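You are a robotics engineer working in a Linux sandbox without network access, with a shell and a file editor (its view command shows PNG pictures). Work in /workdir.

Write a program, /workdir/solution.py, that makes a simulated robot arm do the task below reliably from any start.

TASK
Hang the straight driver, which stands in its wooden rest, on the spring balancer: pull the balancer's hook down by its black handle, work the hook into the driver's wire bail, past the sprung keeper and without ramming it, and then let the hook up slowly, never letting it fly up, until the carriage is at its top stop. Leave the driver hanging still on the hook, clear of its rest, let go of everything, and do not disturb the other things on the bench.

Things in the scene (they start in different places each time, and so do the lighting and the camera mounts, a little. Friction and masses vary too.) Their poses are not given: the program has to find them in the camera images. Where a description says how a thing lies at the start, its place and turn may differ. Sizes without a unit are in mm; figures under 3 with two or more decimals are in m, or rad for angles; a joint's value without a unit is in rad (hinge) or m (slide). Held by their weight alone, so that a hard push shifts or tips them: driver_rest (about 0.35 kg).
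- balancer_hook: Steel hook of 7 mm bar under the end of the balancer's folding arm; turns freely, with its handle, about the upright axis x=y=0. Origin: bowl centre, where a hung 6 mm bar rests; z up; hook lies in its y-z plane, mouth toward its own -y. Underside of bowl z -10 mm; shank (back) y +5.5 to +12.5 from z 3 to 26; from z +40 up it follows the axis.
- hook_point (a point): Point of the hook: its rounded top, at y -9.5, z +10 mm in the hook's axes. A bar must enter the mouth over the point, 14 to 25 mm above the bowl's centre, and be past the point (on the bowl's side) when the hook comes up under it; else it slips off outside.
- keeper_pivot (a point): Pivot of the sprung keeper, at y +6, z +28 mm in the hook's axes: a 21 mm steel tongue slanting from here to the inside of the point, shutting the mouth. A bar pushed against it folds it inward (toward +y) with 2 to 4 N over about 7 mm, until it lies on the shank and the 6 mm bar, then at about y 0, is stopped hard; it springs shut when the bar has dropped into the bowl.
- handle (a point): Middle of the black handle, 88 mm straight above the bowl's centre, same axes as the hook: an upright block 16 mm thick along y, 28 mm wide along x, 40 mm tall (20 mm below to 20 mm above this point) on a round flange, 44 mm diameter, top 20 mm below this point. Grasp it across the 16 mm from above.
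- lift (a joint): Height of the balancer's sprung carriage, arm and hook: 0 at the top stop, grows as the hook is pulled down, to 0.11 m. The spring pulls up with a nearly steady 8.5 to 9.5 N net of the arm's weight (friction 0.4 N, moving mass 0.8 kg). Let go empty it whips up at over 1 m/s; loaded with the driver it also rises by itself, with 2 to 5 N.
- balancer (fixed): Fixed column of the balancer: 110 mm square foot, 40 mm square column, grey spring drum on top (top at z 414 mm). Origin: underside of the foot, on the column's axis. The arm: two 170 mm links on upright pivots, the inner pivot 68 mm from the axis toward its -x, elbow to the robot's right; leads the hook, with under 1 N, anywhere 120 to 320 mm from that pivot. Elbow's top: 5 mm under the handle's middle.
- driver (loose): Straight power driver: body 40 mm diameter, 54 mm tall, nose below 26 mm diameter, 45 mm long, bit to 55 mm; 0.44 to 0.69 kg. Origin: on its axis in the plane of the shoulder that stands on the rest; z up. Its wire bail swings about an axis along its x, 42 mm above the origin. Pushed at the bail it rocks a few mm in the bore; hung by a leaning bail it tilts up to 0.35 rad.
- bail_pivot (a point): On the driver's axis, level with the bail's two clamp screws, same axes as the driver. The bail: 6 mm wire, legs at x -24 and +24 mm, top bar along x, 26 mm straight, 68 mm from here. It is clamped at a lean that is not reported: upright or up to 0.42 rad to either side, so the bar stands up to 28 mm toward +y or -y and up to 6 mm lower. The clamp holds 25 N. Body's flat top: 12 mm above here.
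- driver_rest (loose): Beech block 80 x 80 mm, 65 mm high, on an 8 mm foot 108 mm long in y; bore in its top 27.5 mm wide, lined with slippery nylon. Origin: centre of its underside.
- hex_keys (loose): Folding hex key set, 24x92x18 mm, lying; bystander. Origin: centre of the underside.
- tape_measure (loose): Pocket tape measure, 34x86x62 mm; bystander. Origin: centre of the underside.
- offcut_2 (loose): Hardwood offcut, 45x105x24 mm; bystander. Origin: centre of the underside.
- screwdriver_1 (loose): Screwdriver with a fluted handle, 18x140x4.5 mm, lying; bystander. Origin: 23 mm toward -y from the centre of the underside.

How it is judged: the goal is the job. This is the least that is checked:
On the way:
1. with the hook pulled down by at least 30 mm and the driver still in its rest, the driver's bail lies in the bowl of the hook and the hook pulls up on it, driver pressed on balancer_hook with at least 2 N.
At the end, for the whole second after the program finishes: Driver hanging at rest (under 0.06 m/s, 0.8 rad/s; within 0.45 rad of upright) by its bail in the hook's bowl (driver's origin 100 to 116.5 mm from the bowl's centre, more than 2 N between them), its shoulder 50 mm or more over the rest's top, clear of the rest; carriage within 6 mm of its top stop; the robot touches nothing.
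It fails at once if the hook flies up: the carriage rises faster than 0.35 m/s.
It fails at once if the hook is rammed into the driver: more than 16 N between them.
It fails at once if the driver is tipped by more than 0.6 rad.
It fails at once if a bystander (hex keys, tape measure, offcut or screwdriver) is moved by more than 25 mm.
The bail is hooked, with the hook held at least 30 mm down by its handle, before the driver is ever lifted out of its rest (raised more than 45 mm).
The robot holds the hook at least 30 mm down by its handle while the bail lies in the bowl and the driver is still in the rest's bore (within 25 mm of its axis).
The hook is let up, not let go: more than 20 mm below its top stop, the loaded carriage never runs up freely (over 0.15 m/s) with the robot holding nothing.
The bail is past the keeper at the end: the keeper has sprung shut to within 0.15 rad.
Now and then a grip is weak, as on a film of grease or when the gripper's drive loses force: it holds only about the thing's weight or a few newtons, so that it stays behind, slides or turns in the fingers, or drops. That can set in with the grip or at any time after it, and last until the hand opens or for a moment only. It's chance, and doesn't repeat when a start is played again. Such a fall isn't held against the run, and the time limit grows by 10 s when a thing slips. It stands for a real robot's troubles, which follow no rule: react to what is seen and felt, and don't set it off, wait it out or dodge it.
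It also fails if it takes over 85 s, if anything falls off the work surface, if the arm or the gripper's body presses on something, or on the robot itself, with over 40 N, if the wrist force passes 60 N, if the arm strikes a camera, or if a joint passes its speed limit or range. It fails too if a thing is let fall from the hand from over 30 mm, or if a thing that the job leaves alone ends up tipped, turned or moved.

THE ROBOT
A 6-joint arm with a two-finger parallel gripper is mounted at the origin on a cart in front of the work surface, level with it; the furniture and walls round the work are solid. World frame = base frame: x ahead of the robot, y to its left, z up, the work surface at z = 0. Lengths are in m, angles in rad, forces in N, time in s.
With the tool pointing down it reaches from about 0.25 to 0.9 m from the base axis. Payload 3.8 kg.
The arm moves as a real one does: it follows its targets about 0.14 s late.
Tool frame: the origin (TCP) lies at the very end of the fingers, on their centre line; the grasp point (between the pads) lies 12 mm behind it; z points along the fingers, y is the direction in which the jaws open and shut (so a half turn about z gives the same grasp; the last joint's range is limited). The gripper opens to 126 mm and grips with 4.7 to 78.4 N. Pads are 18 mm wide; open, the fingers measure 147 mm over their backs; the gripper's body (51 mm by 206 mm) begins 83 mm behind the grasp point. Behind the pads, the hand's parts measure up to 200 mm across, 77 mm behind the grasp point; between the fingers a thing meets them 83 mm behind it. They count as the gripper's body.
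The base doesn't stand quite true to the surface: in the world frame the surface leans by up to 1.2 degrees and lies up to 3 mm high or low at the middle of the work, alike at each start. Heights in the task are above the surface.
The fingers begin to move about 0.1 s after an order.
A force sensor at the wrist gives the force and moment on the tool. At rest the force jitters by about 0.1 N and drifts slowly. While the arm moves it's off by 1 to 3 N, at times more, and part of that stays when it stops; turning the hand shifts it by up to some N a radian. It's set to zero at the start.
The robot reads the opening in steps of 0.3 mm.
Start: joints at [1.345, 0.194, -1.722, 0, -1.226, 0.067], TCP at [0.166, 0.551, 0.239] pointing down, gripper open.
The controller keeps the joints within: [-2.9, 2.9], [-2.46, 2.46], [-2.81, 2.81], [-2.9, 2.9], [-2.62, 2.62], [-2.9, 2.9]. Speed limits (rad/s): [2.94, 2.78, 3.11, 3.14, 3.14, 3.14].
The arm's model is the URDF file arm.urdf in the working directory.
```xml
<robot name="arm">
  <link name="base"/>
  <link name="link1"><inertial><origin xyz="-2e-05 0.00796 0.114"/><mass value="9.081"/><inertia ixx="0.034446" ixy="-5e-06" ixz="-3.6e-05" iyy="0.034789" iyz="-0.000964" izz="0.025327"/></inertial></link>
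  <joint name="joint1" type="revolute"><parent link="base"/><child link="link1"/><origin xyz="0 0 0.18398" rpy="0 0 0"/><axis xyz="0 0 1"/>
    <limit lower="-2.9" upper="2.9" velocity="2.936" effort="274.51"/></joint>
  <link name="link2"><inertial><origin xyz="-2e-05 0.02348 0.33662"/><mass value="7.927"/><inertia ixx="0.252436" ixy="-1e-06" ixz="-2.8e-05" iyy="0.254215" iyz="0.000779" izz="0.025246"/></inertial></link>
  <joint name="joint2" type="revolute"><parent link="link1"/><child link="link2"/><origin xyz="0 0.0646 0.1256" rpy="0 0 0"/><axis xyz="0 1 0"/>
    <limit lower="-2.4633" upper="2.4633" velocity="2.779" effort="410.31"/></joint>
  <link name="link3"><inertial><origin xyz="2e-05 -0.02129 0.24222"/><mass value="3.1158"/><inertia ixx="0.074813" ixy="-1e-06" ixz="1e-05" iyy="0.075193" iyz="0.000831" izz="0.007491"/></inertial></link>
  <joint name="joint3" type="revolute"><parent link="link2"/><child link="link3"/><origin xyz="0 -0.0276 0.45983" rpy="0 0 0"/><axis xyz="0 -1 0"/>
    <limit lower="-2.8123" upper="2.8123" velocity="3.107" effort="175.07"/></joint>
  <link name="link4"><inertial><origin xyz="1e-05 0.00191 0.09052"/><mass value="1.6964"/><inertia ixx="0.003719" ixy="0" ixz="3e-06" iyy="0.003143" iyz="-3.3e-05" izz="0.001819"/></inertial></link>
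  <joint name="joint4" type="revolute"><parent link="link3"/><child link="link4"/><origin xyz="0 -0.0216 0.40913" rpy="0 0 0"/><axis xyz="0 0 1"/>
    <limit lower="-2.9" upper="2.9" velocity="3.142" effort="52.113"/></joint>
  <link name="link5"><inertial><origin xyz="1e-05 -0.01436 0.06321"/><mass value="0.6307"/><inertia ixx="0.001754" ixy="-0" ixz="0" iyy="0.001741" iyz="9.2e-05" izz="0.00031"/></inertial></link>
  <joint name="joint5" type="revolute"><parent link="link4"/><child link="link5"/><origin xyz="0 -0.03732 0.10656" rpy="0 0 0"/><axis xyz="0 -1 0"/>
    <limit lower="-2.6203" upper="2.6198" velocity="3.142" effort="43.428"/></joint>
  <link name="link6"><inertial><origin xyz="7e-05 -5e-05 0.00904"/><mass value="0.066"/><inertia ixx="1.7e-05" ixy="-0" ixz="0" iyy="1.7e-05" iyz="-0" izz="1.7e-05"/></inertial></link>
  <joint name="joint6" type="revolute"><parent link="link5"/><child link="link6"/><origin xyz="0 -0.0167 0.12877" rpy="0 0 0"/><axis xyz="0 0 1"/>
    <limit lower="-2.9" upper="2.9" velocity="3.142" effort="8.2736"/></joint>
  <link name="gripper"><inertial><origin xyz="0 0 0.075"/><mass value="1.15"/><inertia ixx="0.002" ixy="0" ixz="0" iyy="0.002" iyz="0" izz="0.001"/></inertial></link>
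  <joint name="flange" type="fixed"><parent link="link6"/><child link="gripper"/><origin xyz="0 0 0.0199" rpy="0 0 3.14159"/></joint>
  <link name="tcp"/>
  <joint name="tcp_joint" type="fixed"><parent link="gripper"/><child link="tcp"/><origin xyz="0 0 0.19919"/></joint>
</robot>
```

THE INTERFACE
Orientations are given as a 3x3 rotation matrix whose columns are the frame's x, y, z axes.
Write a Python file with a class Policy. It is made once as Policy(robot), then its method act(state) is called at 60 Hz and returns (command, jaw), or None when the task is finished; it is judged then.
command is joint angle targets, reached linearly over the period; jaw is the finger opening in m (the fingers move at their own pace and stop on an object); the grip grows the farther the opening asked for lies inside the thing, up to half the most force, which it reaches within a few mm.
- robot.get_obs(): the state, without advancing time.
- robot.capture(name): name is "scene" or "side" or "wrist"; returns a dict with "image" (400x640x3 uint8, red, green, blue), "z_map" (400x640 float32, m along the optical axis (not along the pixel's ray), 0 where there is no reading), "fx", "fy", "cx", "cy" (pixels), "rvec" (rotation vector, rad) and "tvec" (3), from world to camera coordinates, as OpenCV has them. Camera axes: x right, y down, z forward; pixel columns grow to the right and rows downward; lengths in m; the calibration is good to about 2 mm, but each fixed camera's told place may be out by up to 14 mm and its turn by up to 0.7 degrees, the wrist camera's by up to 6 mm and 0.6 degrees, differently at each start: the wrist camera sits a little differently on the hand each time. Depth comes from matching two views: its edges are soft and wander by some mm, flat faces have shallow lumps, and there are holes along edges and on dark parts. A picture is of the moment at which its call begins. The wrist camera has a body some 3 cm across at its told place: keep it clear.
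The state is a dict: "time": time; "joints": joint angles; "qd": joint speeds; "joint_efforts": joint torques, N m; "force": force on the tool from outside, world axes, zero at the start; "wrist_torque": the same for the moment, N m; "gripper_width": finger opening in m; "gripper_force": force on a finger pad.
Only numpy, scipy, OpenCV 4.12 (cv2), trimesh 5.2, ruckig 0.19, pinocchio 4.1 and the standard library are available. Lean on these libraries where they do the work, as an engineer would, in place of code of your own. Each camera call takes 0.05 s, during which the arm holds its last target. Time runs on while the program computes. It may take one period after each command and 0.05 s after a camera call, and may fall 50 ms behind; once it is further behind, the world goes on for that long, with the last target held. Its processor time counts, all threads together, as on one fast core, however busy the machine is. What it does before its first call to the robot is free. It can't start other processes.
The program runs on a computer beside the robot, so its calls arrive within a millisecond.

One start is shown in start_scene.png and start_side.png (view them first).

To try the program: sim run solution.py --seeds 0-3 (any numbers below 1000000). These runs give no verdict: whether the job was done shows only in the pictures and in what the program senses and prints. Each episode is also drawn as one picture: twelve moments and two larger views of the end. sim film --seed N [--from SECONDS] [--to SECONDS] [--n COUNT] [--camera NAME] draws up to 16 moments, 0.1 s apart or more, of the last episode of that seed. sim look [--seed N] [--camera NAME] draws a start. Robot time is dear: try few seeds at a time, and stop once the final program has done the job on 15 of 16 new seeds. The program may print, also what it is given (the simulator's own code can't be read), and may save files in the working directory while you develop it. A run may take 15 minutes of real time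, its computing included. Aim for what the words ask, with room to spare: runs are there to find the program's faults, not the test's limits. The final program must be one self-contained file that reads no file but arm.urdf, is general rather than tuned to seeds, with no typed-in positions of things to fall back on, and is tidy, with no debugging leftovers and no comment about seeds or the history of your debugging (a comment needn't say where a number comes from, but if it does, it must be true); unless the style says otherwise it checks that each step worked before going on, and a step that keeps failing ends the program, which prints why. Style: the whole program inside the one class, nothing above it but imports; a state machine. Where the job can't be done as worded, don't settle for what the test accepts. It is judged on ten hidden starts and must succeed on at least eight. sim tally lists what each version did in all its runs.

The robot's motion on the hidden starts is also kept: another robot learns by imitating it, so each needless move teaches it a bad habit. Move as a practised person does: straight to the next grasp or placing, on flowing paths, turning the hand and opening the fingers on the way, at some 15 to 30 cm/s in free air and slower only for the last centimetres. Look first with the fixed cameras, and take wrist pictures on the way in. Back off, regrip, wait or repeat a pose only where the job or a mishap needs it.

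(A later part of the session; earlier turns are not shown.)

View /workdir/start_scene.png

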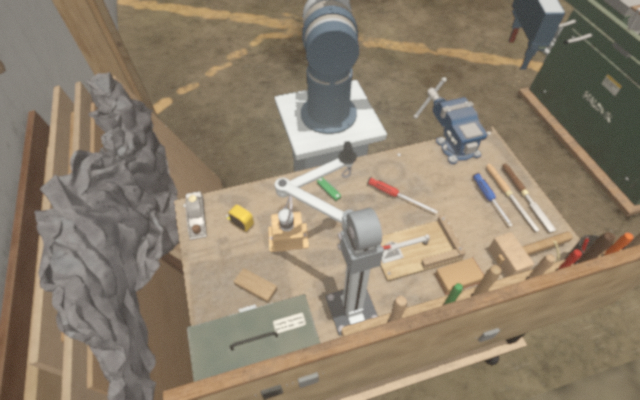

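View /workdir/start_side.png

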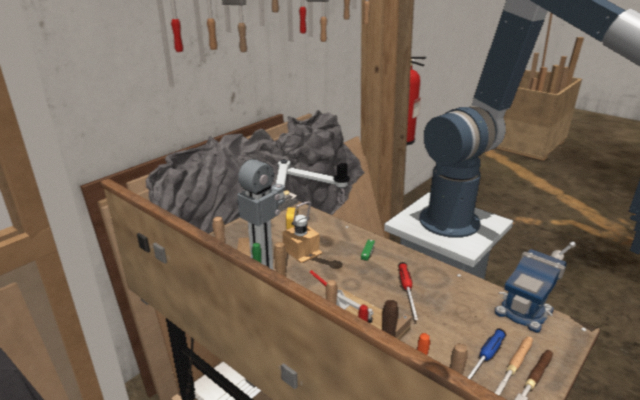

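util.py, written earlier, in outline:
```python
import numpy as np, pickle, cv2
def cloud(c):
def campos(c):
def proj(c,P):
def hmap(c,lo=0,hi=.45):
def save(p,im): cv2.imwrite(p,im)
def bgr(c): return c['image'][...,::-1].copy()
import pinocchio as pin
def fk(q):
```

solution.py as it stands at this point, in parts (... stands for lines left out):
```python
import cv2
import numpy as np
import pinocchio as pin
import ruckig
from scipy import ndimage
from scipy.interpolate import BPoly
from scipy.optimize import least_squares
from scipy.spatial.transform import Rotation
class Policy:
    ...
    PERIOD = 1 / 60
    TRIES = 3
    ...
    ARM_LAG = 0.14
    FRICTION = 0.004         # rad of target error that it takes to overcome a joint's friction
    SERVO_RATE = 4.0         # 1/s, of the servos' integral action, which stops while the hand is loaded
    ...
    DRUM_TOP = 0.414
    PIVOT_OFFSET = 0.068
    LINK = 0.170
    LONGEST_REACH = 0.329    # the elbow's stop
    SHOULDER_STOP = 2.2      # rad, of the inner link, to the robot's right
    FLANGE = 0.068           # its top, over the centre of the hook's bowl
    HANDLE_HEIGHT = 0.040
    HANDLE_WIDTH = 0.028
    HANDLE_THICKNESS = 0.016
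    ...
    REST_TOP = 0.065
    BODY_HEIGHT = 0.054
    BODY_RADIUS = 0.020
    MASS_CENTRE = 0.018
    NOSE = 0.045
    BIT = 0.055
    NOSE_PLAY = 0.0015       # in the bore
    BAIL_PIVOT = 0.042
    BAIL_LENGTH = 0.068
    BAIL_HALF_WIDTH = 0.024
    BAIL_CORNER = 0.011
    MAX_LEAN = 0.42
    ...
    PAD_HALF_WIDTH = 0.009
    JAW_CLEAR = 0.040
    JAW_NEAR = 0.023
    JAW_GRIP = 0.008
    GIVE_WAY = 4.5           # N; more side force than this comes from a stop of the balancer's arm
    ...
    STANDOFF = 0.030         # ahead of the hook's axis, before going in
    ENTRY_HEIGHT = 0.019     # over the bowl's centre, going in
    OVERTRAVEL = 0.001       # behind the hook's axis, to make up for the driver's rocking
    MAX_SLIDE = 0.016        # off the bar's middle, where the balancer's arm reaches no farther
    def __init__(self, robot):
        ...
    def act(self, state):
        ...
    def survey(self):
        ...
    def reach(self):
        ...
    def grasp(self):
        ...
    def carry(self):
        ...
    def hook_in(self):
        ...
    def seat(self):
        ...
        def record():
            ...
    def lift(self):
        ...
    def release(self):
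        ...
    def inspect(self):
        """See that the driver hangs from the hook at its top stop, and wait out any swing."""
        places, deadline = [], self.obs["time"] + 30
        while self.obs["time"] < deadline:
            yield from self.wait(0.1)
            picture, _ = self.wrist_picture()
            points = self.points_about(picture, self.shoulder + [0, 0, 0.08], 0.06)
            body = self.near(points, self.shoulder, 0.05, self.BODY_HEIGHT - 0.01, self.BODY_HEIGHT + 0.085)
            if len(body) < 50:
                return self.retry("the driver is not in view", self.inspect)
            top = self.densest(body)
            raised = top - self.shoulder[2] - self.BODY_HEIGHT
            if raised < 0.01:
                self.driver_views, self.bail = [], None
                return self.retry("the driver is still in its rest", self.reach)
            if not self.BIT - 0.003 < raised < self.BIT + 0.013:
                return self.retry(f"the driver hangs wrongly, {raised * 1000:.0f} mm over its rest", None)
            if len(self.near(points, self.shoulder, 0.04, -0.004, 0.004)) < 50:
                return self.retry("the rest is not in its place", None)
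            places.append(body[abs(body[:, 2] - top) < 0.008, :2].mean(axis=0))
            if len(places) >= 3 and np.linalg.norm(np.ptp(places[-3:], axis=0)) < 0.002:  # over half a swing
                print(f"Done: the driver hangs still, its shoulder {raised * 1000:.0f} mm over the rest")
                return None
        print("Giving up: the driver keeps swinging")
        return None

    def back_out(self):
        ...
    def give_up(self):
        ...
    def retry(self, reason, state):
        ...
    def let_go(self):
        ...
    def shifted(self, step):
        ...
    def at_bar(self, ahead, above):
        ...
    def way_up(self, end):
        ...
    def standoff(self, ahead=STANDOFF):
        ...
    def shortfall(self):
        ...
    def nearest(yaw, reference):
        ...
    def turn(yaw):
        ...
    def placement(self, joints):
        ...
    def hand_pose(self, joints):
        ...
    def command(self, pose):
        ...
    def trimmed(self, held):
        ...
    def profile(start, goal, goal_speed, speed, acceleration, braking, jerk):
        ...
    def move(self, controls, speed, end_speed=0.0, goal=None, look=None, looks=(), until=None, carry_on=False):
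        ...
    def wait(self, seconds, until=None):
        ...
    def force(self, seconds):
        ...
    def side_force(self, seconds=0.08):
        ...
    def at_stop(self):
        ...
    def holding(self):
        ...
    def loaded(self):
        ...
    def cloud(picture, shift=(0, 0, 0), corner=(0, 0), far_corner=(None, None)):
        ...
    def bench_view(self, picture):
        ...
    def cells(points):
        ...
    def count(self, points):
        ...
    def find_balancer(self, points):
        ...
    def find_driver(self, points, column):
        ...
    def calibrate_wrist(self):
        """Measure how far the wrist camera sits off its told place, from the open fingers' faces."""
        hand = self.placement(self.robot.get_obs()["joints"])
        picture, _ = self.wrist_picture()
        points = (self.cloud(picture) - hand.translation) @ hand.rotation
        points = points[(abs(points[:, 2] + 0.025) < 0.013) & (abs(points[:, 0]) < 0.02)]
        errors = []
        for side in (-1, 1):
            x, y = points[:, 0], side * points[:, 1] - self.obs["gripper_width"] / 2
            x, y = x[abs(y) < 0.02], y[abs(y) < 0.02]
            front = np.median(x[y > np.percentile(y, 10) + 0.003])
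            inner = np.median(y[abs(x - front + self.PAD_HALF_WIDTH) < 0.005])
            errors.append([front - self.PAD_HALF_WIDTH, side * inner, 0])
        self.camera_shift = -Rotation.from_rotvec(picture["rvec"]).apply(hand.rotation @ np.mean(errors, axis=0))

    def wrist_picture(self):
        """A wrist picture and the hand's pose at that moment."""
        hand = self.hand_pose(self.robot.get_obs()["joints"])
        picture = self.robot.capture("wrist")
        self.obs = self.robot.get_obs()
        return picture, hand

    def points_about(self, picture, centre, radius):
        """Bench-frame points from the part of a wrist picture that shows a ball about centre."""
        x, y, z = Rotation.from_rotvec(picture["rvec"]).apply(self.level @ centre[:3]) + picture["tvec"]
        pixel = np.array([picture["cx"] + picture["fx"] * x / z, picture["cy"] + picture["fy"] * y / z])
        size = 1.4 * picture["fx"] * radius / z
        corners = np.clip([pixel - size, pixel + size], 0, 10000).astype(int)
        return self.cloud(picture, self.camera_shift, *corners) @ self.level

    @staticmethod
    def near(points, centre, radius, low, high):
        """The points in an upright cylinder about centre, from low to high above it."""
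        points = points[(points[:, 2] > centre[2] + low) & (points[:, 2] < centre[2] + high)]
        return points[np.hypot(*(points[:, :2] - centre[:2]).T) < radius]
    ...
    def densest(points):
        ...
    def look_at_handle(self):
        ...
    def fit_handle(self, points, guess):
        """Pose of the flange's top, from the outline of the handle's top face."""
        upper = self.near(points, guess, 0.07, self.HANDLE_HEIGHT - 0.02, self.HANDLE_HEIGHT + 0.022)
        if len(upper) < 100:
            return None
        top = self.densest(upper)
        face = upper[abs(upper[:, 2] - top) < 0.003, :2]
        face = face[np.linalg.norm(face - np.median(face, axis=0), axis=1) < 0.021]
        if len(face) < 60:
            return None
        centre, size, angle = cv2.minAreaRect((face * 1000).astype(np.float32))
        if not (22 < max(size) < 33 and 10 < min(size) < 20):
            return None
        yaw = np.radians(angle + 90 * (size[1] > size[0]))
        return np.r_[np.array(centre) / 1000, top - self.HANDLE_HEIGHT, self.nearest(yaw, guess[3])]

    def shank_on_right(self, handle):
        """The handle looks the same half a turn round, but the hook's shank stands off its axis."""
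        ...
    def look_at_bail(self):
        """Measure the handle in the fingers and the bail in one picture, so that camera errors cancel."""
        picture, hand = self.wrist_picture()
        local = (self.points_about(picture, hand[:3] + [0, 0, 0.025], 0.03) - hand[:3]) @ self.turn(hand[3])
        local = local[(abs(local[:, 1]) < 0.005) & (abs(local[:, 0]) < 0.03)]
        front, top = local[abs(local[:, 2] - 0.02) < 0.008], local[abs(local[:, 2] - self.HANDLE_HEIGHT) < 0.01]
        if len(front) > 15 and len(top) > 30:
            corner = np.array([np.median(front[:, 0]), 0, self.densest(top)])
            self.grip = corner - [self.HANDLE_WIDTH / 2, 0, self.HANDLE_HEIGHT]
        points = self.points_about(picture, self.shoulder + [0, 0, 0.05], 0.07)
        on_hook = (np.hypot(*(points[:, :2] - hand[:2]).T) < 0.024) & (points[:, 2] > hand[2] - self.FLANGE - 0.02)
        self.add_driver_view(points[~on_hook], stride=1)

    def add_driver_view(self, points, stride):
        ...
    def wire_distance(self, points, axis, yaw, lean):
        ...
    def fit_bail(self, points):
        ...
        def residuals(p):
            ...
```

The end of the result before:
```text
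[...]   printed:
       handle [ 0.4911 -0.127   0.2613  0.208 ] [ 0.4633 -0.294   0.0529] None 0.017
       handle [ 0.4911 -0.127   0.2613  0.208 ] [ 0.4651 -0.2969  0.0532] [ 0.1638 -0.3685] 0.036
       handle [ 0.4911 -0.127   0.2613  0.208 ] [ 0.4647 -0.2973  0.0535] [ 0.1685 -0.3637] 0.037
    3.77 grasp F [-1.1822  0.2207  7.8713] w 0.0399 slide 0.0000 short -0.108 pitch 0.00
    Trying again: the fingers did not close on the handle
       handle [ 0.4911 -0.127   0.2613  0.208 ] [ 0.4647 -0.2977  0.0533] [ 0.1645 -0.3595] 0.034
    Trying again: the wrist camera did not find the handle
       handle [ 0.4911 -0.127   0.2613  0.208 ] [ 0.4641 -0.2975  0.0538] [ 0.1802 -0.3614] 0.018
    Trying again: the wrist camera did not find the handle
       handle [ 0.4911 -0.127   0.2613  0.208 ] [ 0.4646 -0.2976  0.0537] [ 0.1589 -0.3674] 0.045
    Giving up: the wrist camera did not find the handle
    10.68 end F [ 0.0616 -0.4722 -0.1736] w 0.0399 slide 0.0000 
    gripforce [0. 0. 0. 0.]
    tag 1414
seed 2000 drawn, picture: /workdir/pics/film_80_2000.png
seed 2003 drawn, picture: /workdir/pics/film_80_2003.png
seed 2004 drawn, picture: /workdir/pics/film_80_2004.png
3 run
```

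```bash
cd /workdir && cat > hv.py <<'E'
from util import *
import sys
rows=[]
for tag in sys.argv[1:]:
    log,pics,v=pickle.load(open(f'data/run_{tag}.pkl','rb'))
    w=[c for c in pics if c['name']=='wrist'][1:4]
    h=v['handle']; print(tag,h)
    r=[]
    for c in w:
        p=proj(c,v['level']@(h[:3]+[0,0,.04])).astype(int)
        a=bgr(c); b=hmap(c,h[2]-.01,h[2]+.08)
        for im in (a,b): cv2.circle(im,tuple(p),2,(255,0,255),-1)
        r.append(np.vstack([a,b]))
    rows.append(np.hstack(r))
    save(f'pics/h_{tag}.png',rows[-1])
E
python hv.py 412 3281 1414
```

View /workdir/pics/h_3281.png

View /workdir/pics/h_1414.png

```text
412 [ 0.5301 -0.1778  0.2964 -0.476 ]
3281 [ 0.4592 -0.1752  0.2704  0.2005]
1414 [ 0.4911 -0.127   0.2613  0.208 ]
```

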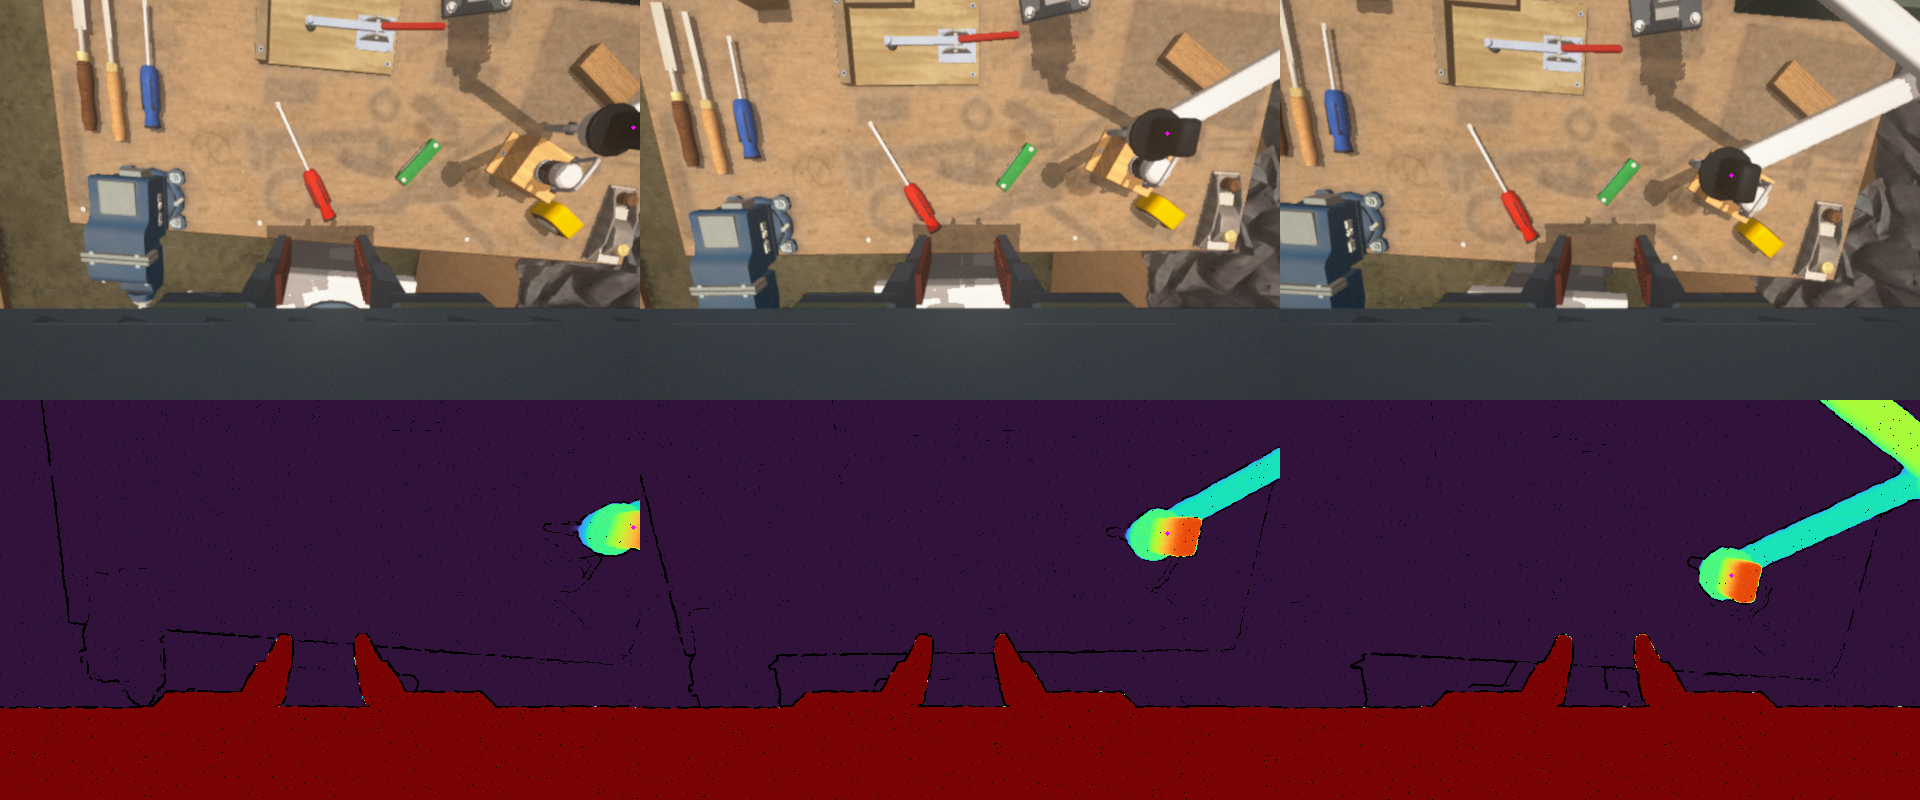

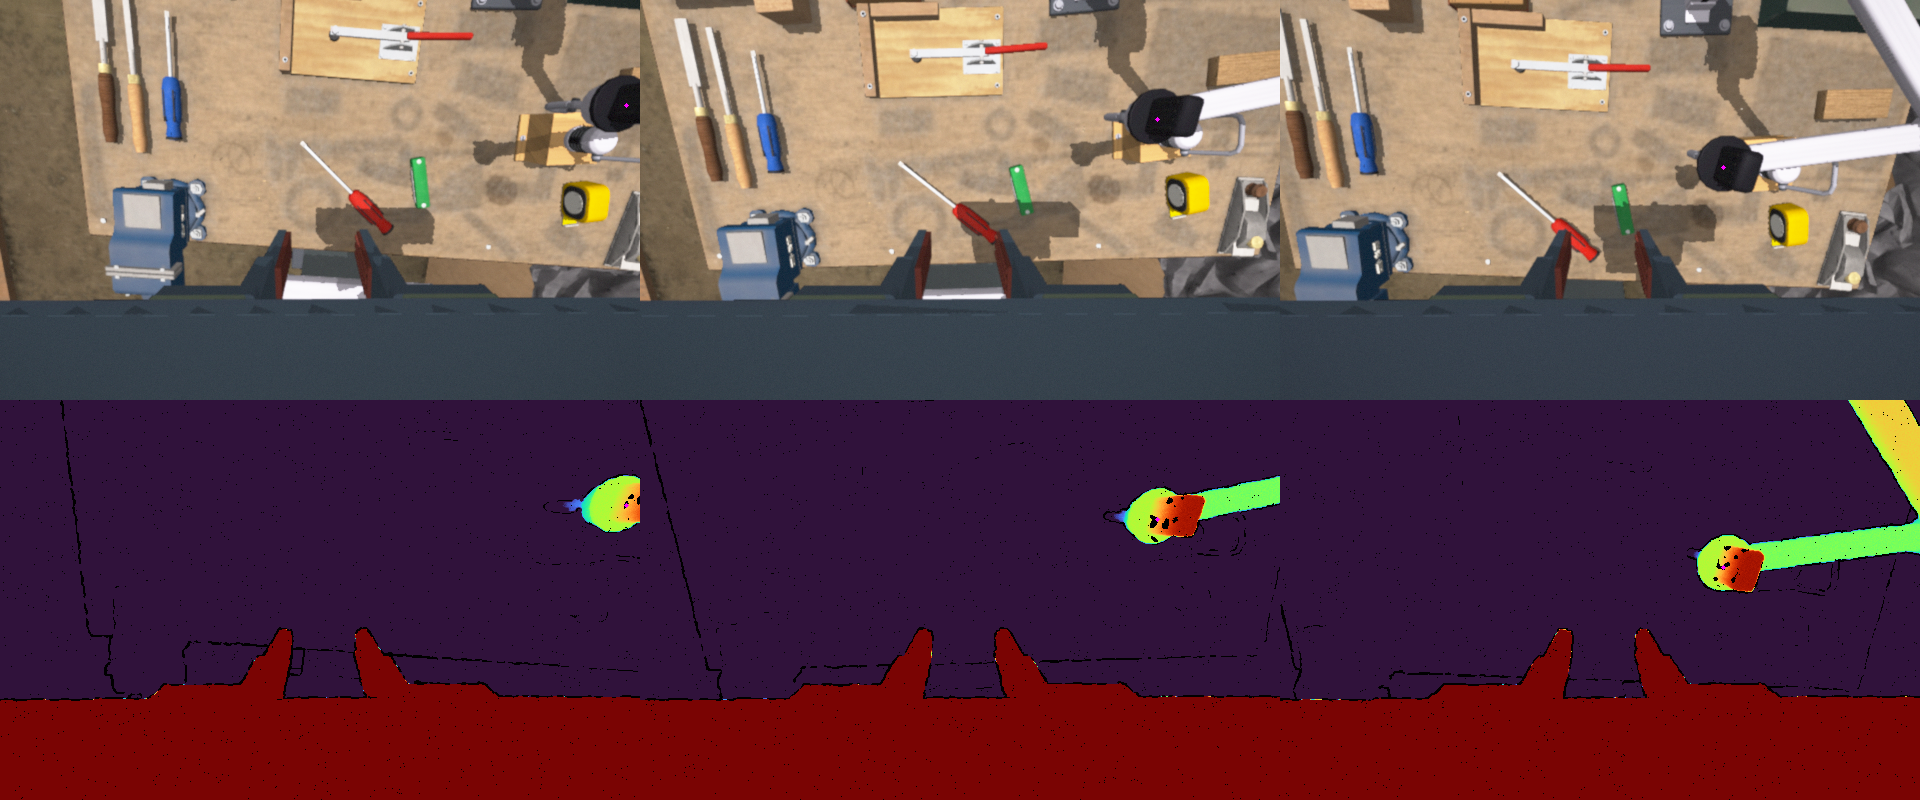

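```bash
cd /workdir && cat coarse.py off.py | head -90; ls data | wc -l; ls data | head -100 | tr '\n' ' '
```

```text
from util import *
import time
def plane(P):
    P=P[(abs(P[:,2])<.04)&(P[:,0]>.25)&(P[:,0]<.8)&(abs(P[:,1])<.45)][::7]
    A=np.c_[P[:,:2],np.ones(len(P))]; k=np.array([0,0,np.median(P[:,2])])
    for t in(.015,.008,.005,.003,.003):
        s=abs(A@k-P[:,2])<t; k=np.linalg.lstsq(A[s],P[s,2],rcond=None)[0]
    return k
if __name__=='__main__':
  ims=[];K=[]
  for i in range(16):
    d=pickle.load(open(f'data/start{i}.pkl','rb'))
    im=np.zeros((450,500,3),np.uint8)
    for n in('side','scene'):
        P,ok=cloud(d[n]);P=P[ok];k=plane(P); P[:,2]-=P[:,:2]@k[:2]+k[2]
        K.append([k[0],k[1],k[2]+.5*k[0]-.1*k[1]])
        W=P[(P[:,0]>.3)&(P[:,0]<.79)&(abs(P[:,1]+.1)<.3)]
        print(i,n,np.round(K[-1],4),'drum',np.sort(W[:,2])[-30].round(4),'handle',np.sort(W[W[:,0]<.58,2])[-8].round(4))
        P=P[P[:,2]<.6]; P=P[np.argsort(P[:,2])]
        u=((.05-P[:,1])*1000).astype(int);v=((.78-P[:,0])*1000).astype(int)
        s=(u>=0)&(u<499)&(v>=0)&(v<449)&(P[:,2]>.015)
        col=cv2.applyColorMap((np.clip(P[s,2]/.45,0,1)*255).astype(np.uint8)[:,None],cv2.COLORMAP_TURBO)[:,0]
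        if n=='side': col=col//2
        for a in(0,1):
            for b in (0,1): im[v[s]+a,u[s]+b]=col
    im[-1]=255;im[:,-1]=255
    ims.append(im)
  print(np.mean(K[::2],0),np.mean(K[1::2],0),np.std(K,0))
  save('pics/a.png',np.vstack([np.hstack(ims[i:i+4]) for i in range(0,16,4)]))
from util import *
import time, glob, sys
from solution import Policy
class Fake:
    def __init__(s,d): s.d=d
    def capture(s,n): return s.d[n]
    def get_obs(s): return s.d['st']
if __name__=='__main__':
  for k in range(16):
    d=pickle.load(open(f'data/start{k}.pkl','rb')); p=Policy(Fake(d)); out=[]
    for n in('scene','side'):
        t=time.time();P,pl=p.bench_view(d[n]); b=p.find_balancer(P); dr=b and p.find_driver(P,b[0]); out.append((b,dr,round(time.time()-t,3)))
    p.calibrate_wrist()
    print(k,out,p.camera_shift*1000)
  for f in sorted(glob.glob('data/ex1*')):
    log,pics=pickle.load(open(f,'rb')); d=dict(scene=pics[0],side=pics[1],wrist=pics[2],st=pics[2]['st']); r=Fake(d);p=Policy(r); p.act(d['st']); print(f,p.handle,p.driver)
    for c in pics[3:]:
        d['wrist']=c;d['st']=c['st'];p.quality=None;p.handle_seen=False;t=time.time();p.look_at_handle(); print(round(time.time()-t,3),p.handle_seen,p.handle,p.bail,p.quality)
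    print(p.find_mouth())
55
ex1_1013.pkl ex1_1262.pkl ex1_3020.pkl run_1013.pkl run_1113.pkl run_1227.pkl run_1262.pkl run_1322.pkl run_14.pkl run_1414.pkl run_1449.pkl run_1512.pkl run_1758.pkl run_2023.pkl run_2265.pkl run_3020.pkl run_3281.pkl run_412.pkl run_480.pkl run_4857.pkl run_493.pkl run_515.pkl run_532.pkl run_658.pkl run_932.pkl start0.pkl start1.pkl start10.pkl start11.pkl start12.pkl start13.pkl start14.pkl start15.pkl start2.pkl start3.pkl start4.pkl start5.pkl start6.pkl start7.pkl start8.pkl start9.pkl start_11130.pkl start_14029.pkl start_144.pkl start_17585.pkl start_22657.pkl start_24514.pkl start_3029.pkl start_32460.pkl start_32629.pkl start_45413.pkl start_4679.pkl start_4933.pkl start_5328.pkl start_5370.pkl
```

```bash
cd /workdir && cat > pri.py <<'E'
from util import *
import glob
from solution import Policy
class Fake:
    def __init__(s,d): s.d=d
    def capture(s,n): return s.d[n]
    def get_obs(s): return s.d['st']
for f in sorted(glob.glob('data/run_*'))+sorted(glob.glob('data/start*')):
    d=pickle.load(open(f,'rb'))
    if isinstance(d,tuple): pics=d[1]; d=dict(scene=pics[0],side=pics[1],wrist=pics[2],st=pics[2]['st'])
    p=Policy(Fake(d)); o=[]
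    for n in('scene','side'):
        P,pl=p.bench_view(d[n]); b=p.find_balancer(P); o.append((b[2].round(3),round(float(p.find_driver(P,b[0])[0]),2)) if b else None)
    p.act(d['st'])
    print(f,o,p.handle)
E
python pri.py | sed 's/array//g'
```

```text
data/run_1013.pkl [(([ 0.427, -0.083,  0.342]), 0.61), (([ 0.433, -0.071,  0.338]), 0.02)] [ 0.4265 -0.0828  0.3062 -0.2221]
data/run_1113.pkl [(([ 0.434, -0.209,  0.342]), 0.06), (([ 0.438, -0.206,  0.343]), 0.42)] [ 0.4376 -0.2061  0.2939 -0.2517]
data/run_1227.pkl [(([ 0.51 , -0.068,  0.344]), 0.66), (([ 0.508, -0.063,  0.342]), 0.47)] [ 0.5105 -0.0677  0.2979 -0.2165]
data/run_1262.pkl [(([ 0.443, -0.09 ,  0.342]), 0.5), (([ 0.467, -0.086,  0.337]), 0.49)] [ 0.4429 -0.0904  0.2829 -0.2482]
data/run_1322.pkl [(([ 0.458, -0.095,  0.344]), 0.63), (([ 0.444, -0.11 ,  0.337]), 0.02)] [ 0.4578 -0.0952  0.3017 -0.2086]
data/run_14.pkl [(([ 0.484, -0.123,  0.343]), 0.61), (([ 0.474, -0.114,  0.34 ]), 0.16)] [ 0.4838 -0.1226  0.2883 -0.2589]
data/run_1414.pkl [(([ 0.5  , -0.141,  0.341]), 0.57), (([ 0.489, -0.121,  0.339]), 0.51)] [ 0.5001 -0.1412  0.2781 -0.2524]
data/run_1449.pkl [(([ 0.476, -0.065,  0.343]), 0.54), (([ 0.464, -0.049,  0.34 ]), 0.37)] [ 0.4762 -0.0649  0.3015 -0.2367]
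data/run_1512.pkl [(([ 0.491, -0.048,  0.343]), 0.69), (([ 0.488, -0.04 ,  0.338]), 0.32)] [ 0.4912 -0.0478  0.2955 -0.2102]
data/run_1758.pkl [(([ 0.501, -0.107,  0.341]), 0.54), (([ 0.499, -0.098,  0.339]), 0.31)] [ 0.5011 -0.1069  0.29   -0.1887]
data/run_2023.pkl [(([ 0.506, -0.013,  0.342]), 0.49), (([ 0.516, -0.007,  0.339]), 0.16)] [ 0.5055 -0.0125  0.3013 -0.1328]
data/run_2265.pkl [(([ 0.431, -0.153,  0.343]), 0.46), (([ 0.429, -0.13 ,  0.339]), 0.21)] [ 0.4305 -0.1526  0.3047 -0.2046]
data/run_3020.pkl [(([ 0.452, -0.147,  0.342]), 0.64), (([ 0.444, -0.139,  0.341]), 0.02)] [ 0.4523 -0.1468  0.2904 -0.2404]
data/run_3281.pkl [(([ 0.456, -0.18 ,  0.343]), 0.02), (([ 0.469, -0.189,  0.338]), 0.39)] [ 0.4691 -0.1889  0.2866 -0.2342]
data/run_412.pkl [(([ 0.47 , -0.132,  0.341]), 0.06), (([ 0.458, -0.144,  0.34 ]), 0.54)] [ 0.4578 -0.1436  0.2865 -0.2608]
data/run_480.pkl [(([ 0.451, -0.092,  0.342]), 0.56), (([ 0.457, -0.091,  0.34 ]), 0.49)] [ 0.4509 -0.0916  0.297  -0.253 ]
data/run_4857.pkl [(([ 0.449, -0.18 ,  0.343]), 0.45), (([ 0.46 , -0.177,  0.34 ]), 0.49)] [ 0.4603 -0.1774  0.2878 -0.2201]
data/run_493.pkl [(([ 0.42 , -0.097,  0.343]), 0.51), (([ 0.41 , -0.086,  0.339]), 0.07)] [ 0.4204 -0.0974  0.2896 -0.2649]
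data/run_515.pkl [(([ 0.412, -0.163,  0.342]), 0.56), (([ 0.389, -0.164,  0.341]), 0.03)] [ 0.4119 -0.1628  0.2921 -0.248 ]
data/run_532.pkl [(([ 0.48 , -0.167,  0.341]), 0.61), (([ 0.479, -0.142,  0.339]), 0.07)] [ 0.4797 -0.1673  0.2844 -0.2774]
data/run_658.pkl [(([ 0.467, -0.153,  0.341]), 0.35), (([ 0.462, -0.128,  0.34 ]), 0.51)] [ 0.4622 -0.1278  0.2896 -0.2046]
data/run_932.pkl [(([ 0.473, -0.062,  0.343]), 0.67), (([ 0.476, -0.043,  0.341]), 0.41)] [ 0.4734 -0.062   0.2896 -0.1892]
data/start0.pkl [(([ 0.473, -0.062,  0.343]), 0.67), (([ 0.478, -0.043,  0.341]), 0.4)] [ 0.4734 -0.062   0.2894 -0.1892]
data/start1.pkl [(([ 0.443, -0.09 ,  0.342]), 0.5), (([ 0.466, -0.088,  0.337]), 0.49)] [ 0.4429 -0.0904  0.2828 -0.2482]
data/start10.pkl [(([ 0.51 , -0.068,  0.344]), 0.66), (([ 0.508, -0.062,  0.343]), 0.41)] [ 0.5105 -0.0677  0.2977 -0.2165]
data/start11.pkl [(([ 0.465, -0.048,  0.341]), 0.58), (([ 0.462, -0.041,  0.337]), 0.51)] [ 0.4655 -0.0476  0.2903 -0.2082]
data/start12.pkl [(([ 0.426, -0.063,  0.342]), 0.5), (([ 0.447, -0.056,  0.34 ]), 0.45)] [ 0.4257 -0.0629  0.2967 -0.2647]
data/start13.pkl [(([ 0.47 , -0.042,  0.343]), 0.48), (([ 0.471, -0.04 ,  0.339]), 0.43)] [ 0.4702 -0.0419  0.3036 -0.1983]
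data/start14.pkl [(([ 0.437, -0.132,  0.343]), 0.5), (([ 0.454, -0.139,  0.337]), 0.4)] [ 0.437  -0.132   0.2918 -0.2003]
data/start15.pkl [(([ 0.501, -0.073,  0.34 ]), 0.53), (([ 0.499, -0.056,  0.34 ]), 0.4)] [ 0.5014 -0.0726  0.2924 -0.232 ]
data/start2.pkl [(([ 0.452, -0.147,  0.342]), 0.64), (([ 0.443, -0.139,  0.34 ]), 0.02)] [ 0.4523 -0.1468  0.2905 -0.2404]
data/start3.pkl [(([ 0.427, -0.083,  0.342]), 0.61), (([ 0.432, -0.072,  0.339]), 0.03)] [ 0.4265 -0.0828  0.3062 -0.2221]
data/start4.pkl [(([ 0.506, -0.013,  0.342]), 0.49), (([ 0.517, -0.008,  0.339]), 0.14)] [ 0.5055 -0.0125  0.3013 -0.1328]
data/start5.pkl [(([ 0.491, -0.048,  0.343]), 0.69), (([ 0.488, -0.039,  0.338]), 0.37)] [ 0.4912 -0.0478  0.2956 -0.2102]
data/start6.pkl [(([ 0.449, -0.18 ,  0.343]), 0.45), (([ 0.461, -0.177,  0.339]), 0.41)] [ 0.4486 -0.1804  0.2903 -0.2424]
data/start7.pkl [(([ 0.467, -0.153,  0.341]), 0.35), (([ 0.461, -0.128,  0.339]), 0.54)] [ 0.4607 -0.1281  0.289  -0.2066]
data/start8.pkl [(([ 0.412, -0.163,  0.342]), 0.56), (([ 0.388, -0.166,  0.34 ]), 0.02)] [ 0.4119 -0.1628  0.2919 -0.248 ]
data/start9.pkl [(([ 0.451, -0.092,  0.342]), 0.56), (([ 0.455, -0.091,  0.34 ]), 0.48)] [ 0.4509 -0.0916  0.2971 -0.253 ]
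data/start_11130.pkl [(([ 0.434, -0.209,  0.342]), 0.06), (([ 0.438, -0.206,  0.341]), 0.44)] [ 0.4377 -0.206   0.2927 -0.2512]
data/start_14029.pkl [(([ 0.469, -0.084,  0.344]), 0.6), (([ 0.481, -0.081,  0.337]), 0.36)] [ 0.4692 -0.0842  0.3005 -0.2575]
data/start_144.pkl [(([ 0.484, -0.123,  0.343]), 0.61), (([ 0.476, -0.115,  0.341]), 0.18)] [ 0.4838 -0.1226  0.2885 -0.2589]
data/start_17585.pkl [(([ 0.501, -0.107,  0.341]), 0.54), (([ 0.499, -0.097,  0.339]), 0.26)] [ 0.5011 -0.1069  0.2898 -0.1887]
data/start_22657.pkl [(([ 0.431, -0.153,  0.343]), 0.46), (([ 0.429, -0.13 ,  0.34 ]), 0.24)] [ 0.4305 -0.1526  0.3048 -0.2046]
data/start_24514.pkl [(([ 0.445, -0.098,  0.345]), 0.28), (([ 0.453, -0.067,  0.339]), 0.5)] [ 0.4533 -0.0672  0.2928 -0.2082]
data/start_3029.pkl [(([ 0.446, -0.123,  0.342]), 0.02), (([ 0.427, -0.125,  0.341]), 0.49)] [ 0.4274 -0.1246  0.2984 -0.1689]
data/start_32460.pkl [(([ 0.485, -0.077,  0.341]), 0.61), (([ 0.477, -0.073,  0.34 ]), 0.02)] [ 0.4853 -0.077   0.2882 -0.202 ]
data/start_32629.pkl [(([ 0.409, -0.121,  0.344]), 0.6), (([ 0.41 , -0.122,  0.339]), 0.3)] [ 0.4092 -0.1214  0.2949 -0.2742]
data/start_45413.pkl [(([ 0.516, -0.125,  0.343]), 0.11), (([ 0.514, -0.108,  0.34 ]), 0.44)] [ 0.514  -0.1085  0.2944 -0.1802]
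data/start_4679.pkl [(([ 0.413, -0.127,  0.343]), 0.55), (([ 0.412, -0.143,  0.338]), 0.13)] [ 0.4132 -0.1266  0.2937 -0.2586]
data/start_4933.pkl [(([ 0.42 , -0.097,  0.343]), 0.51), (([ 0.409, -0.087,  0.338]), 0.05)] [ 0.4204 -0.0974  0.2894 -0.2649]
data/start_5328.pkl [(([ 0.48 , -0.167,  0.341]), 0.61), (([ 0.48 , -0.142,  0.339]), 0.07)] [ 0.4797 -0.1673  0.2846 -0.2774]
data/start_5370.pkl [(([ 0.473, -0.157,  0.343]), 0.56), (([ 0.483, -0.162,  0.34 ]), 0.47)] [ 0.4727 -0.1575  0.2882 -0.2598]
```

```bash
cd /workdir && cp solution.py data/sol_v18.py && cat > /tmp/e.py <<'E'
s=open('solution.py').read()
def rep(a,b):
    global s
    assert s.count(a)==1,a
    s=s.replace(a,b)
rep('''        picture, _ = self.wrist_picture()
        points = self.points_about(picture, self.handle, 0.08)
        self.hook_views.append(self.near(points, self.handle, 0.05, -0.08, -0.02))
        handle = self.fit_handle(points, self.handle)
        if handle is not None:
''','''        picture, hand = self.wrist_picture()
        points = self.points_about(picture, self.handle, 0.08)
        self.hook_views.append(self.near(points, self.handle, 0.05, -0.09, -0.01))
        handle = self.fit_handle(points[points[:, 2] < hand[2] - 0.012], self.handle)
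        if handle is not None and self.in_picture(picture, handle[:3] + [0, 0, self.HANDLE_HEIGHT], 0.018):
''')
rep('''        """Pose of the flange's top, from the outline of the handle's top face."""
        upper = self.near(points, guess, 0.07, self.HANDLE_HEIGHT - 0.02, self.HANDLE_HEIGHT + 0.022)
        if len(upper) < 100:
            return None
        top = self.densest(upper)
        face = upper[abs(upper[:, 2] - top) < 0.003, :2]
''','''        """Pose of the flange's top, from the outline of the handle's top face, the highest thing about."""
        upper = self.near(points, guess, 0.07, 0, 2 * self.HANDLE_HEIGHT)
        if len(upper) < 100:
            return None
        top = self.densest(upper[upper[:, 2] > np.sort(upper[:, 2])[-40] - 0.006])
        face = upper[abs(upper[:, 2] - top) < 0.003, :2]
''')
rep('''        if not (22 < max(size) < 33 and 10 < min(size) < 20):
            return None
        yaw = np.radians(angle + 90 * (size[1] > size[0]))
        return np.r_[np.array(centre) / 1000, top - self.HANDLE_HEIGHT, self.nearest(yaw, guess[3])]
''','''        yaw = np.radians(angle + 90 * (size[1] > size[0]))
        handle = np.r_[np.array(centre) / 1000, top - self.HANDLE_HEIGHT, self.nearest(yaw, guess[3])]
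        flange = self.near(points, handle, 0.024, -0.004, 0.004)
        return handle if 22 < max(size) < 33 and 10 < min(size) < 20 and len(flange) > 60 else None
''')
rep('''    def points_about(self, picture, centre, radius):
        """Bench-frame points from the part of a wrist picture that shows a ball about centre."""
        x, y, z = Rotation.from_rotvec(picture["rvec"]).apply(self.level @ centre[:3]) + picture["tvec"]
        pixel = np.array([picture["cx"] + picture["fx"] * x / z, picture["cy"] + picture["fy"] * y / z])
        size = 1.4 * picture["fx"] * radius / z
        corners = np.clip([pixel - size, pixel + size], 0, 10000).astype(int)
        return self.cloud(picture, self.camera_shift, *corners) @ self.level
''','''    def window(self, picture, centre, radius):
        """Two pixel corners (column, row) of the part of a wrist picture that shows a ball about centre."""
        x, y, z = Rotation.from_rotvec(picture["rvec"]).apply(self.level @ centre[:3]) + picture["tvec"]
        pixel = np.array([picture["cx"] + picture["fx"] * x / z, picture["cy"] + picture["fy"] * y / z])
        size = 1.4 * picture["fx"] * radius / z
        return np.array([pixel - size, pixel + size]).astype(int)

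    def in_picture(self, picture, centre, radius):
        corners = self.window(picture, centre, radius)
        return (corners >= 0).all() and (corners < picture["z_map"].shape[::-1]).all()

    def points_about(self, picture, centre, radius):
        """Bench-frame points from that part of the picture."""
        corners = np.maximum(self.window(picture, centre, radius), 0)
        return self.cloud(picture, self.camera_shift, *corners) @ self.level
''')
open('solution.py','w').write(s)
E
python /tmp/e.py
cat > hf.py <<'E'
from util import *
import glob
from solution import Policy
class Fake:
    def __init__(s,d): s.d=d
    def capture(s,n): return s.d[n]
    def get_obs(s): return s.d['st']
for f in sorted(glob.glob('data/run_*')):
    log,pics,v=pickle.load(open(f,'rb')); d=dict(scene=pics[0],side=pics[1],wrist=pics[2],st=pics[2]['st'])
    p=Policy(Fake(d)); p.act(d['st']); print(f,'prior',p.handle)
    names=[(l['st']['time'],l['name']) for l in log]
    for c in pics[3:]:
        nm=[n for t,n in names if t<=c['st']['time']+1e-6][-1]
        if nm!='reach' or c['name']!='wrist': continue
        d['wrist']=c; d['st']=c['st']; p.handle_seen=False; p.look_at_handle()
        hand=p.hand_pose(c['st']['joints'])
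        print('    %.2f'%c['st']['time'],p.handle_seen,p.handle,'hand',(hand-p.handle)[:3], 'fl',len(p.near(p.points_about(c,p.handle,.08),p.handle,.024,-.004,.004)))
c=pics[2]; H=fk(c['st']['joints']); print('cam in tool',(campos(c)[0]-H.translation)@H.rotation)
E
python hf.py
```

```text
data/run_1013.pkl prior [ 0.4265 -0.0828  0.3062 -0.2221]
    2.22 False [ 0.4265 -0.0828  0.3062 -0.2221] hand [-0.0988  0.2461  0.0815] fl 651
    2.48 True [ 0.4246 -0.0757  0.3008  0.0766] hand [-0.0676  0.1638  0.0923] fl 835
    2.77 True [ 0.4247 -0.0759  0.3015  0.0554] hand [-0.0386  0.0864  0.0877] fl 739
data/run_1113.pkl prior [ 0.4376 -0.2061  0.2939 -0.2517]
    2.57 False [ 0.4376 -0.2061  0.2939 -0.2517] hand [-0.0904  0.2495  0.0856] fl 950
    2.83 True [ 0.4423 -0.2032  0.2948  0.3625] hand [-0.0713  0.1726  0.0879] fl 1031
    3.13 True [ 0.4429 -0.2033  0.2954  0.2465] hand [-0.0426  0.0901  0.0807] fl 879
data/run_1227.pkl prior [ 0.5105 -0.0677  0.2979 -0.2165]
    2.28 False [ 0.5105 -0.0677  0.2979 -0.2165] hand [-0.1258  0.2272  0.0817] fl 486
    2.55 True [ 0.5062 -0.0742  0.2917 -0.2452] hand [-0.0844  0.1645  0.0948] fl 843
    2.83 True [ 0.5059 -0.0744  0.2923 -0.2498] hand [-0.0464  0.0902  0.0888] fl 744
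data/run_1262.pkl prior [ 0.4429 -0.0904  0.2829 -0.2482]
    2.25 False [ 0.4429 -0.0904  0.2829 -0.2482] hand [-0.0998  0.2364  0.083 ] fl 232
    2.52 True [ 0.4474 -0.0953  0.2951 -0.296 ] hand [-0.0753  0.1693  0.0767] fl 1085
    2.80 True [ 0.4478 -0.0958  0.2947 -0.2933] hand [-0.0452  0.0922  0.0733] fl 905
data/run_1322.pkl prior [ 0.4578 -0.0952  0.3017 -0.2086]
    2.28 False [ 0.4578 -0.0952  0.3017 -0.2086] hand [-0.1075  0.2384  0.0803] fl 458
    2.55 True [ 0.4502 -0.1089  0.2971 -0.3538] hand [-0.0688  0.1804  0.0923] fl 962
    2.83 True [ 0.4516 -0.1085  0.2968 -0.3545] hand [-0.0392  0.1019  0.0881] fl 809
data/run_14.pkl prior [ 0.4838 -0.1226  0.2883 -0.2589]
    2.30 False [ 0.4838 -0.1226  0.2883 -0.2589] hand [-0.1223  0.2616  0.0938] fl 76
    2.57 True [ 0.4831 -0.1162  0.2944 -0.2209] hand [-0.0892  0.1835  0.0963] fl 911
    2.80 True [ 0.483  -0.1156  0.2944 -0.228 ] hand [-0.062   0.1208  0.096 ] fl 761
    3.00 True [ 0.4829 -0.1162  0.2944 -0.1893] hand [-0.0391  0.0742  0.084 ] fl 772
data/run_1414.pkl prior [ 0.5001 -0.1412  0.2781 -0.2524]
    2.45 False [ 0.5001 -0.1412  0.2781 -0.2524] hand [-0.114   0.2347  0.0872] fl 31
    2.72 True [ 0.4919 -0.1317  0.2898 -0.1326] hand [-0.0747  0.155   0.0776] fl 1050
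    3.00 True [ 0.4919 -0.1325  0.2901 -0.1023] hand [-0.0476  0.0915  0.0581] fl 1054
    6.72 True [ 0.4992 -0.1639  0.286   0.0123] hand [-0.0199  0.0898  0.0533] fl 105
    8.23 True [ 0.4991 -0.1631  0.2906 -0.0018] hand [-0.0073  0.0361  0.0975] fl 743
    9.68 True [ 0.4999 -0.1636  0.2904  0.0419] hand [-0.0083  0.0362  0.0985] fl 747
data/run_1449.pkl prior [ 0.4762 -0.0649  0.3015 -0.2367]
    2.22 False [ 0.4762 -0.0649  0.3015 -0.2367] hand [-0.1193  0.2343  0.0803] fl 403
    2.48 True [ 0.4669 -0.0519  0.2968  0.0167] hand [-0.0754  0.1519  0.0929] fl 927
    2.77 True [ 0.4675 -0.0522  0.2968 -0.0039] hand [-0.0413  0.0787  0.0887] fl 798
data/run_1512.pkl prior [ 0.4912 -0.0478  0.2955 -0.2102]
    2.18 False [ 0.4912 -0.0478  0.2955 -0.2102] hand [-0.1256  0.2306  0.0799] fl 508
    2.45 True [ 0.4854 -0.0371  0.2935 -0.498 ] hand [-0.083   0.1512  0.0902] fl 934
    2.73 True [ 0.4861 -0.0373  0.2936 -0.4853] hand [-0.0468  0.0782  0.0864] fl 767
data/run_1758.pkl prior [ 0.5011 -0.1069  0.29   -0.1887]
    2.37 False [ 0.5011 -0.1069  0.29   -0.1887] hand [-0.1183  0.2337  0.0833] fl 904
    2.63 True [ 0.4945 -0.1092  0.29    0.1652] hand [-0.0783  0.1645  0.0889] fl 859
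    2.92 True [ 0.4944 -0.1093  0.2904  0.0579] hand [-0.0424  0.0902  0.0831] fl 752
data/run_2023.pkl prior [ 0.5055 -0.0125  0.3013 -0.1328]
    2.12 False [ 0.5055 -0.0125  0.3013 -0.1328] hand [-0.1362  0.2237  0.0778] fl 347
    2.38 True [ 0.51   -0.0012  0.2943 -0.0503] hand [-0.101   0.1459  0.0945] fl 974
    2.67 True [ 0.5096 -0.0016  0.2948 -0.0902] hand [-0.0586  0.0758  0.0907] fl 805
data/run_2265.pkl prior [ 0.4305 -0.1526  0.3047 -0.2046]
    2.32 False [ 0.4305 -0.1526  0.3047 -0.2046] hand [-0.1006  0.2748  0.0792] fl 63
    2.58 True [ 0.4286 -0.1429  0.2984  0.2171] hand [-0.0739  0.1895  0.0913] fl 893
    2.82 True [ 0.4286 -0.1427  0.2989  0.2816] hand [-0.0513  0.1252  0.091 ] fl 766
    3.03 True [ 0.4285 -0.1434  0.2992  0.2746] hand [-0.0315  0.0719  0.0819] fl 780
data/run_3020.pkl prior [ 0.4523 -0.1468  0.2904 -0.2404]
    2.33 False [ 0.4523 -0.1468  0.2904 -0.2404] hand [-0.1099  0.2679  0.0909] fl 20
    2.60 True [ 0.4449 -0.1377  0.2976  0.2254] hand [-0.0739  0.1862  0.0918] fl 948
    2.83 True [ 0.4445 -0.1378  0.298   0.1903] hand [-0.0498  0.1227  0.0913] fl 804
    3.03 True [ 0.4443 -0.1382  0.2982  0.1712] hand [-0.0308  0.0732  0.0831] fl 829
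data/run_3281.pkl prior [ 0.4691 -0.1889  0.2866 -0.2342]
    2.55 False [ 0.4691 -0.1889  0.2866 -0.2342] hand [-0.1008  0.244   0.0865] fl 61
    2.82 True [ 0.4602 -0.179   0.2908 -0.0348] hand [-0.0656  0.1621  0.0843] fl 1005
    3.10 True [ 0.46   -0.1791  0.2911 -0.0396] hand [-0.0436  0.0956  0.0654] fl 970
    5.92 True [ 0.4673 -0.2112  0.2913  0.1708] hand [-0.0184  0.0859  0.0771] fl 877
    7.40 True [ 0.4663 -0.2111  0.2916  0.1529] hand [-0.0062  0.0365  0.1054] fl 725
    8.83 True [ 0.467  -0.2111  0.2915  0.1886] hand [-0.0074  0.0353  0.1061] fl 722
data/run_412.pkl prior [ 0.4578 -0.1436  0.2865 -0.2608]
    2.40 False [ 0.4578 -0.1436  0.2865 -0.2608] hand [-0.1005  0.2439  0.0848] fl 182
    2.67 True [ 0.453  -0.1392  0.2966  0.1194] hand [-0.068   0.1661  0.0793] fl 975
    2.97 True [ 0.4532 -0.1387  0.2964  0.0901] hand [-0.0377  0.0856  0.0744] fl 842
data/run_480.pkl prior [ 0.4509 -0.0916  0.297  -0.253 ]
    2.27 False [ 0.4509 -0.0916  0.297  -0.253 ] hand [-0.1047  0.2378  0.0811] fl 776
    2.53 True [ 0.4527 -0.093   0.2981 -0.4513] hand [-0.0758  0.1673  0.0869] fl 966
    2.82 True [ 0.4521 -0.0931  0.2984 -0.4046] hand [-0.0435  0.0904  0.0825] fl 845
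data/run_4857.pkl prior [ 0.4603 -0.1774  0.2878 -0.2201]
    2.52 False [ 0.4603 -0.1774  0.2878 -0.2201] hand [-0.106   0.2404  0.0882] fl 219
    2.78 True [ 0.453  -0.1798  0.3002  0.4367] hand [-0.0735  0.1699  0.0792] fl 1097
    3.07 True [ 0.4529 -0.1794  0.3001  0.4595] hand [-0.0445  0.0919  0.074 ] fl 988
data/run_493.pkl prior [ 0.4204 -0.0974  0.2896 -0.2649]
    2.23 False [ 0.4204 -0.0974  0.2896 -0.2649] hand [-0.0928  0.2441  0.0837] fl 165
    2.50 True [ 0.4139 -0.0933  0.2991 -0.236 ] hand [-0.0587  0.165   0.0788] fl 946
    2.78 True [ 0.4141 -0.0933  0.2994 -0.2391] hand [-0.033   0.0876  0.0753] fl 812
data/run_515.pkl prior [ 0.4119 -0.1628  0.2921 -0.248 ]
    2.42 False [ 0.4119 -0.1628  0.2921 -0.248 ] hand [-0.0855  0.2469  0.0845] fl 42
    2.68 True [ 0.3949 -0.1585  0.2963  0.1125] hand [-0.0449  0.1682  0.0848] fl 965
    2.97 True [ 0.3954 -0.1581  0.296   0.0883] hand [-0.0207  0.0895  0.0794] fl 865
    11.35 False [ 0.3954 -0.1581  0.296   0.0883] hand [-0.0232  0.2498  0.1114] fl 660
    11.62 True [ 0.4024 -0.1561  0.2963  1.7279] hand [-0.0231  0.1692  0.1098] fl 840
    11.90 True [ 0.4025 -0.1561  0.296   1.7237] hand [-0.0163  0.0861  0.1   ] fl 724
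data/run_532.pkl prior [ 0.4797 -0.1673  0.2844 -0.2774]
    2.50 False [ 0.4797 -0.1673  0.2844 -0.2774] hand [-0.1045  0.2397  0.0866] fl 32
    2.77 True [ 0.4814 -0.1473  0.2867 -0.2482] hand [-0.0774  0.1485  0.0869] fl 864
    3.05 True [ 0.4811 -0.148   0.2871 -0.3415] hand [-0.0449  0.0848  0.077 ] fl 887
data/run_658.pkl prior [ 0.4622 -0.1278  0.2896 -0.2046]
    2.37 False [ 0.4622 -0.1278  0.2896 -0.2046] hand [-0.1043  0.2394  0.0837] fl 138
    2.63 True [ 0.4621 -0.1476  0.2967  0.2232] hand [-0.075   0.1865  0.082 ] fl 1058
    2.92 True [ 0.4617 -0.1471  0.2974  0.1504] hand [-0.0431  0.1086  0.0767] fl 939
data/run_932.pkl prior [ 0.4734 -0.062   0.2896 -0.1892]
    2.18 False [ 0.4734 -0.062   0.2896 -0.1892] hand [-0.1181  0.2347  0.0822] fl 126
    2.45 True [ 0.4737 -0.0578  0.296  -0.2255] hand [-0.0839  0.1605  0.0825] fl 1040
    2.73 True [ 0.4744 -0.0583  0.2966 -0.2776] hand [-0.0496  0.0866  0.0791] fl 886
cam in tool [ 0.0775 -0.0016 -0.1803]
```

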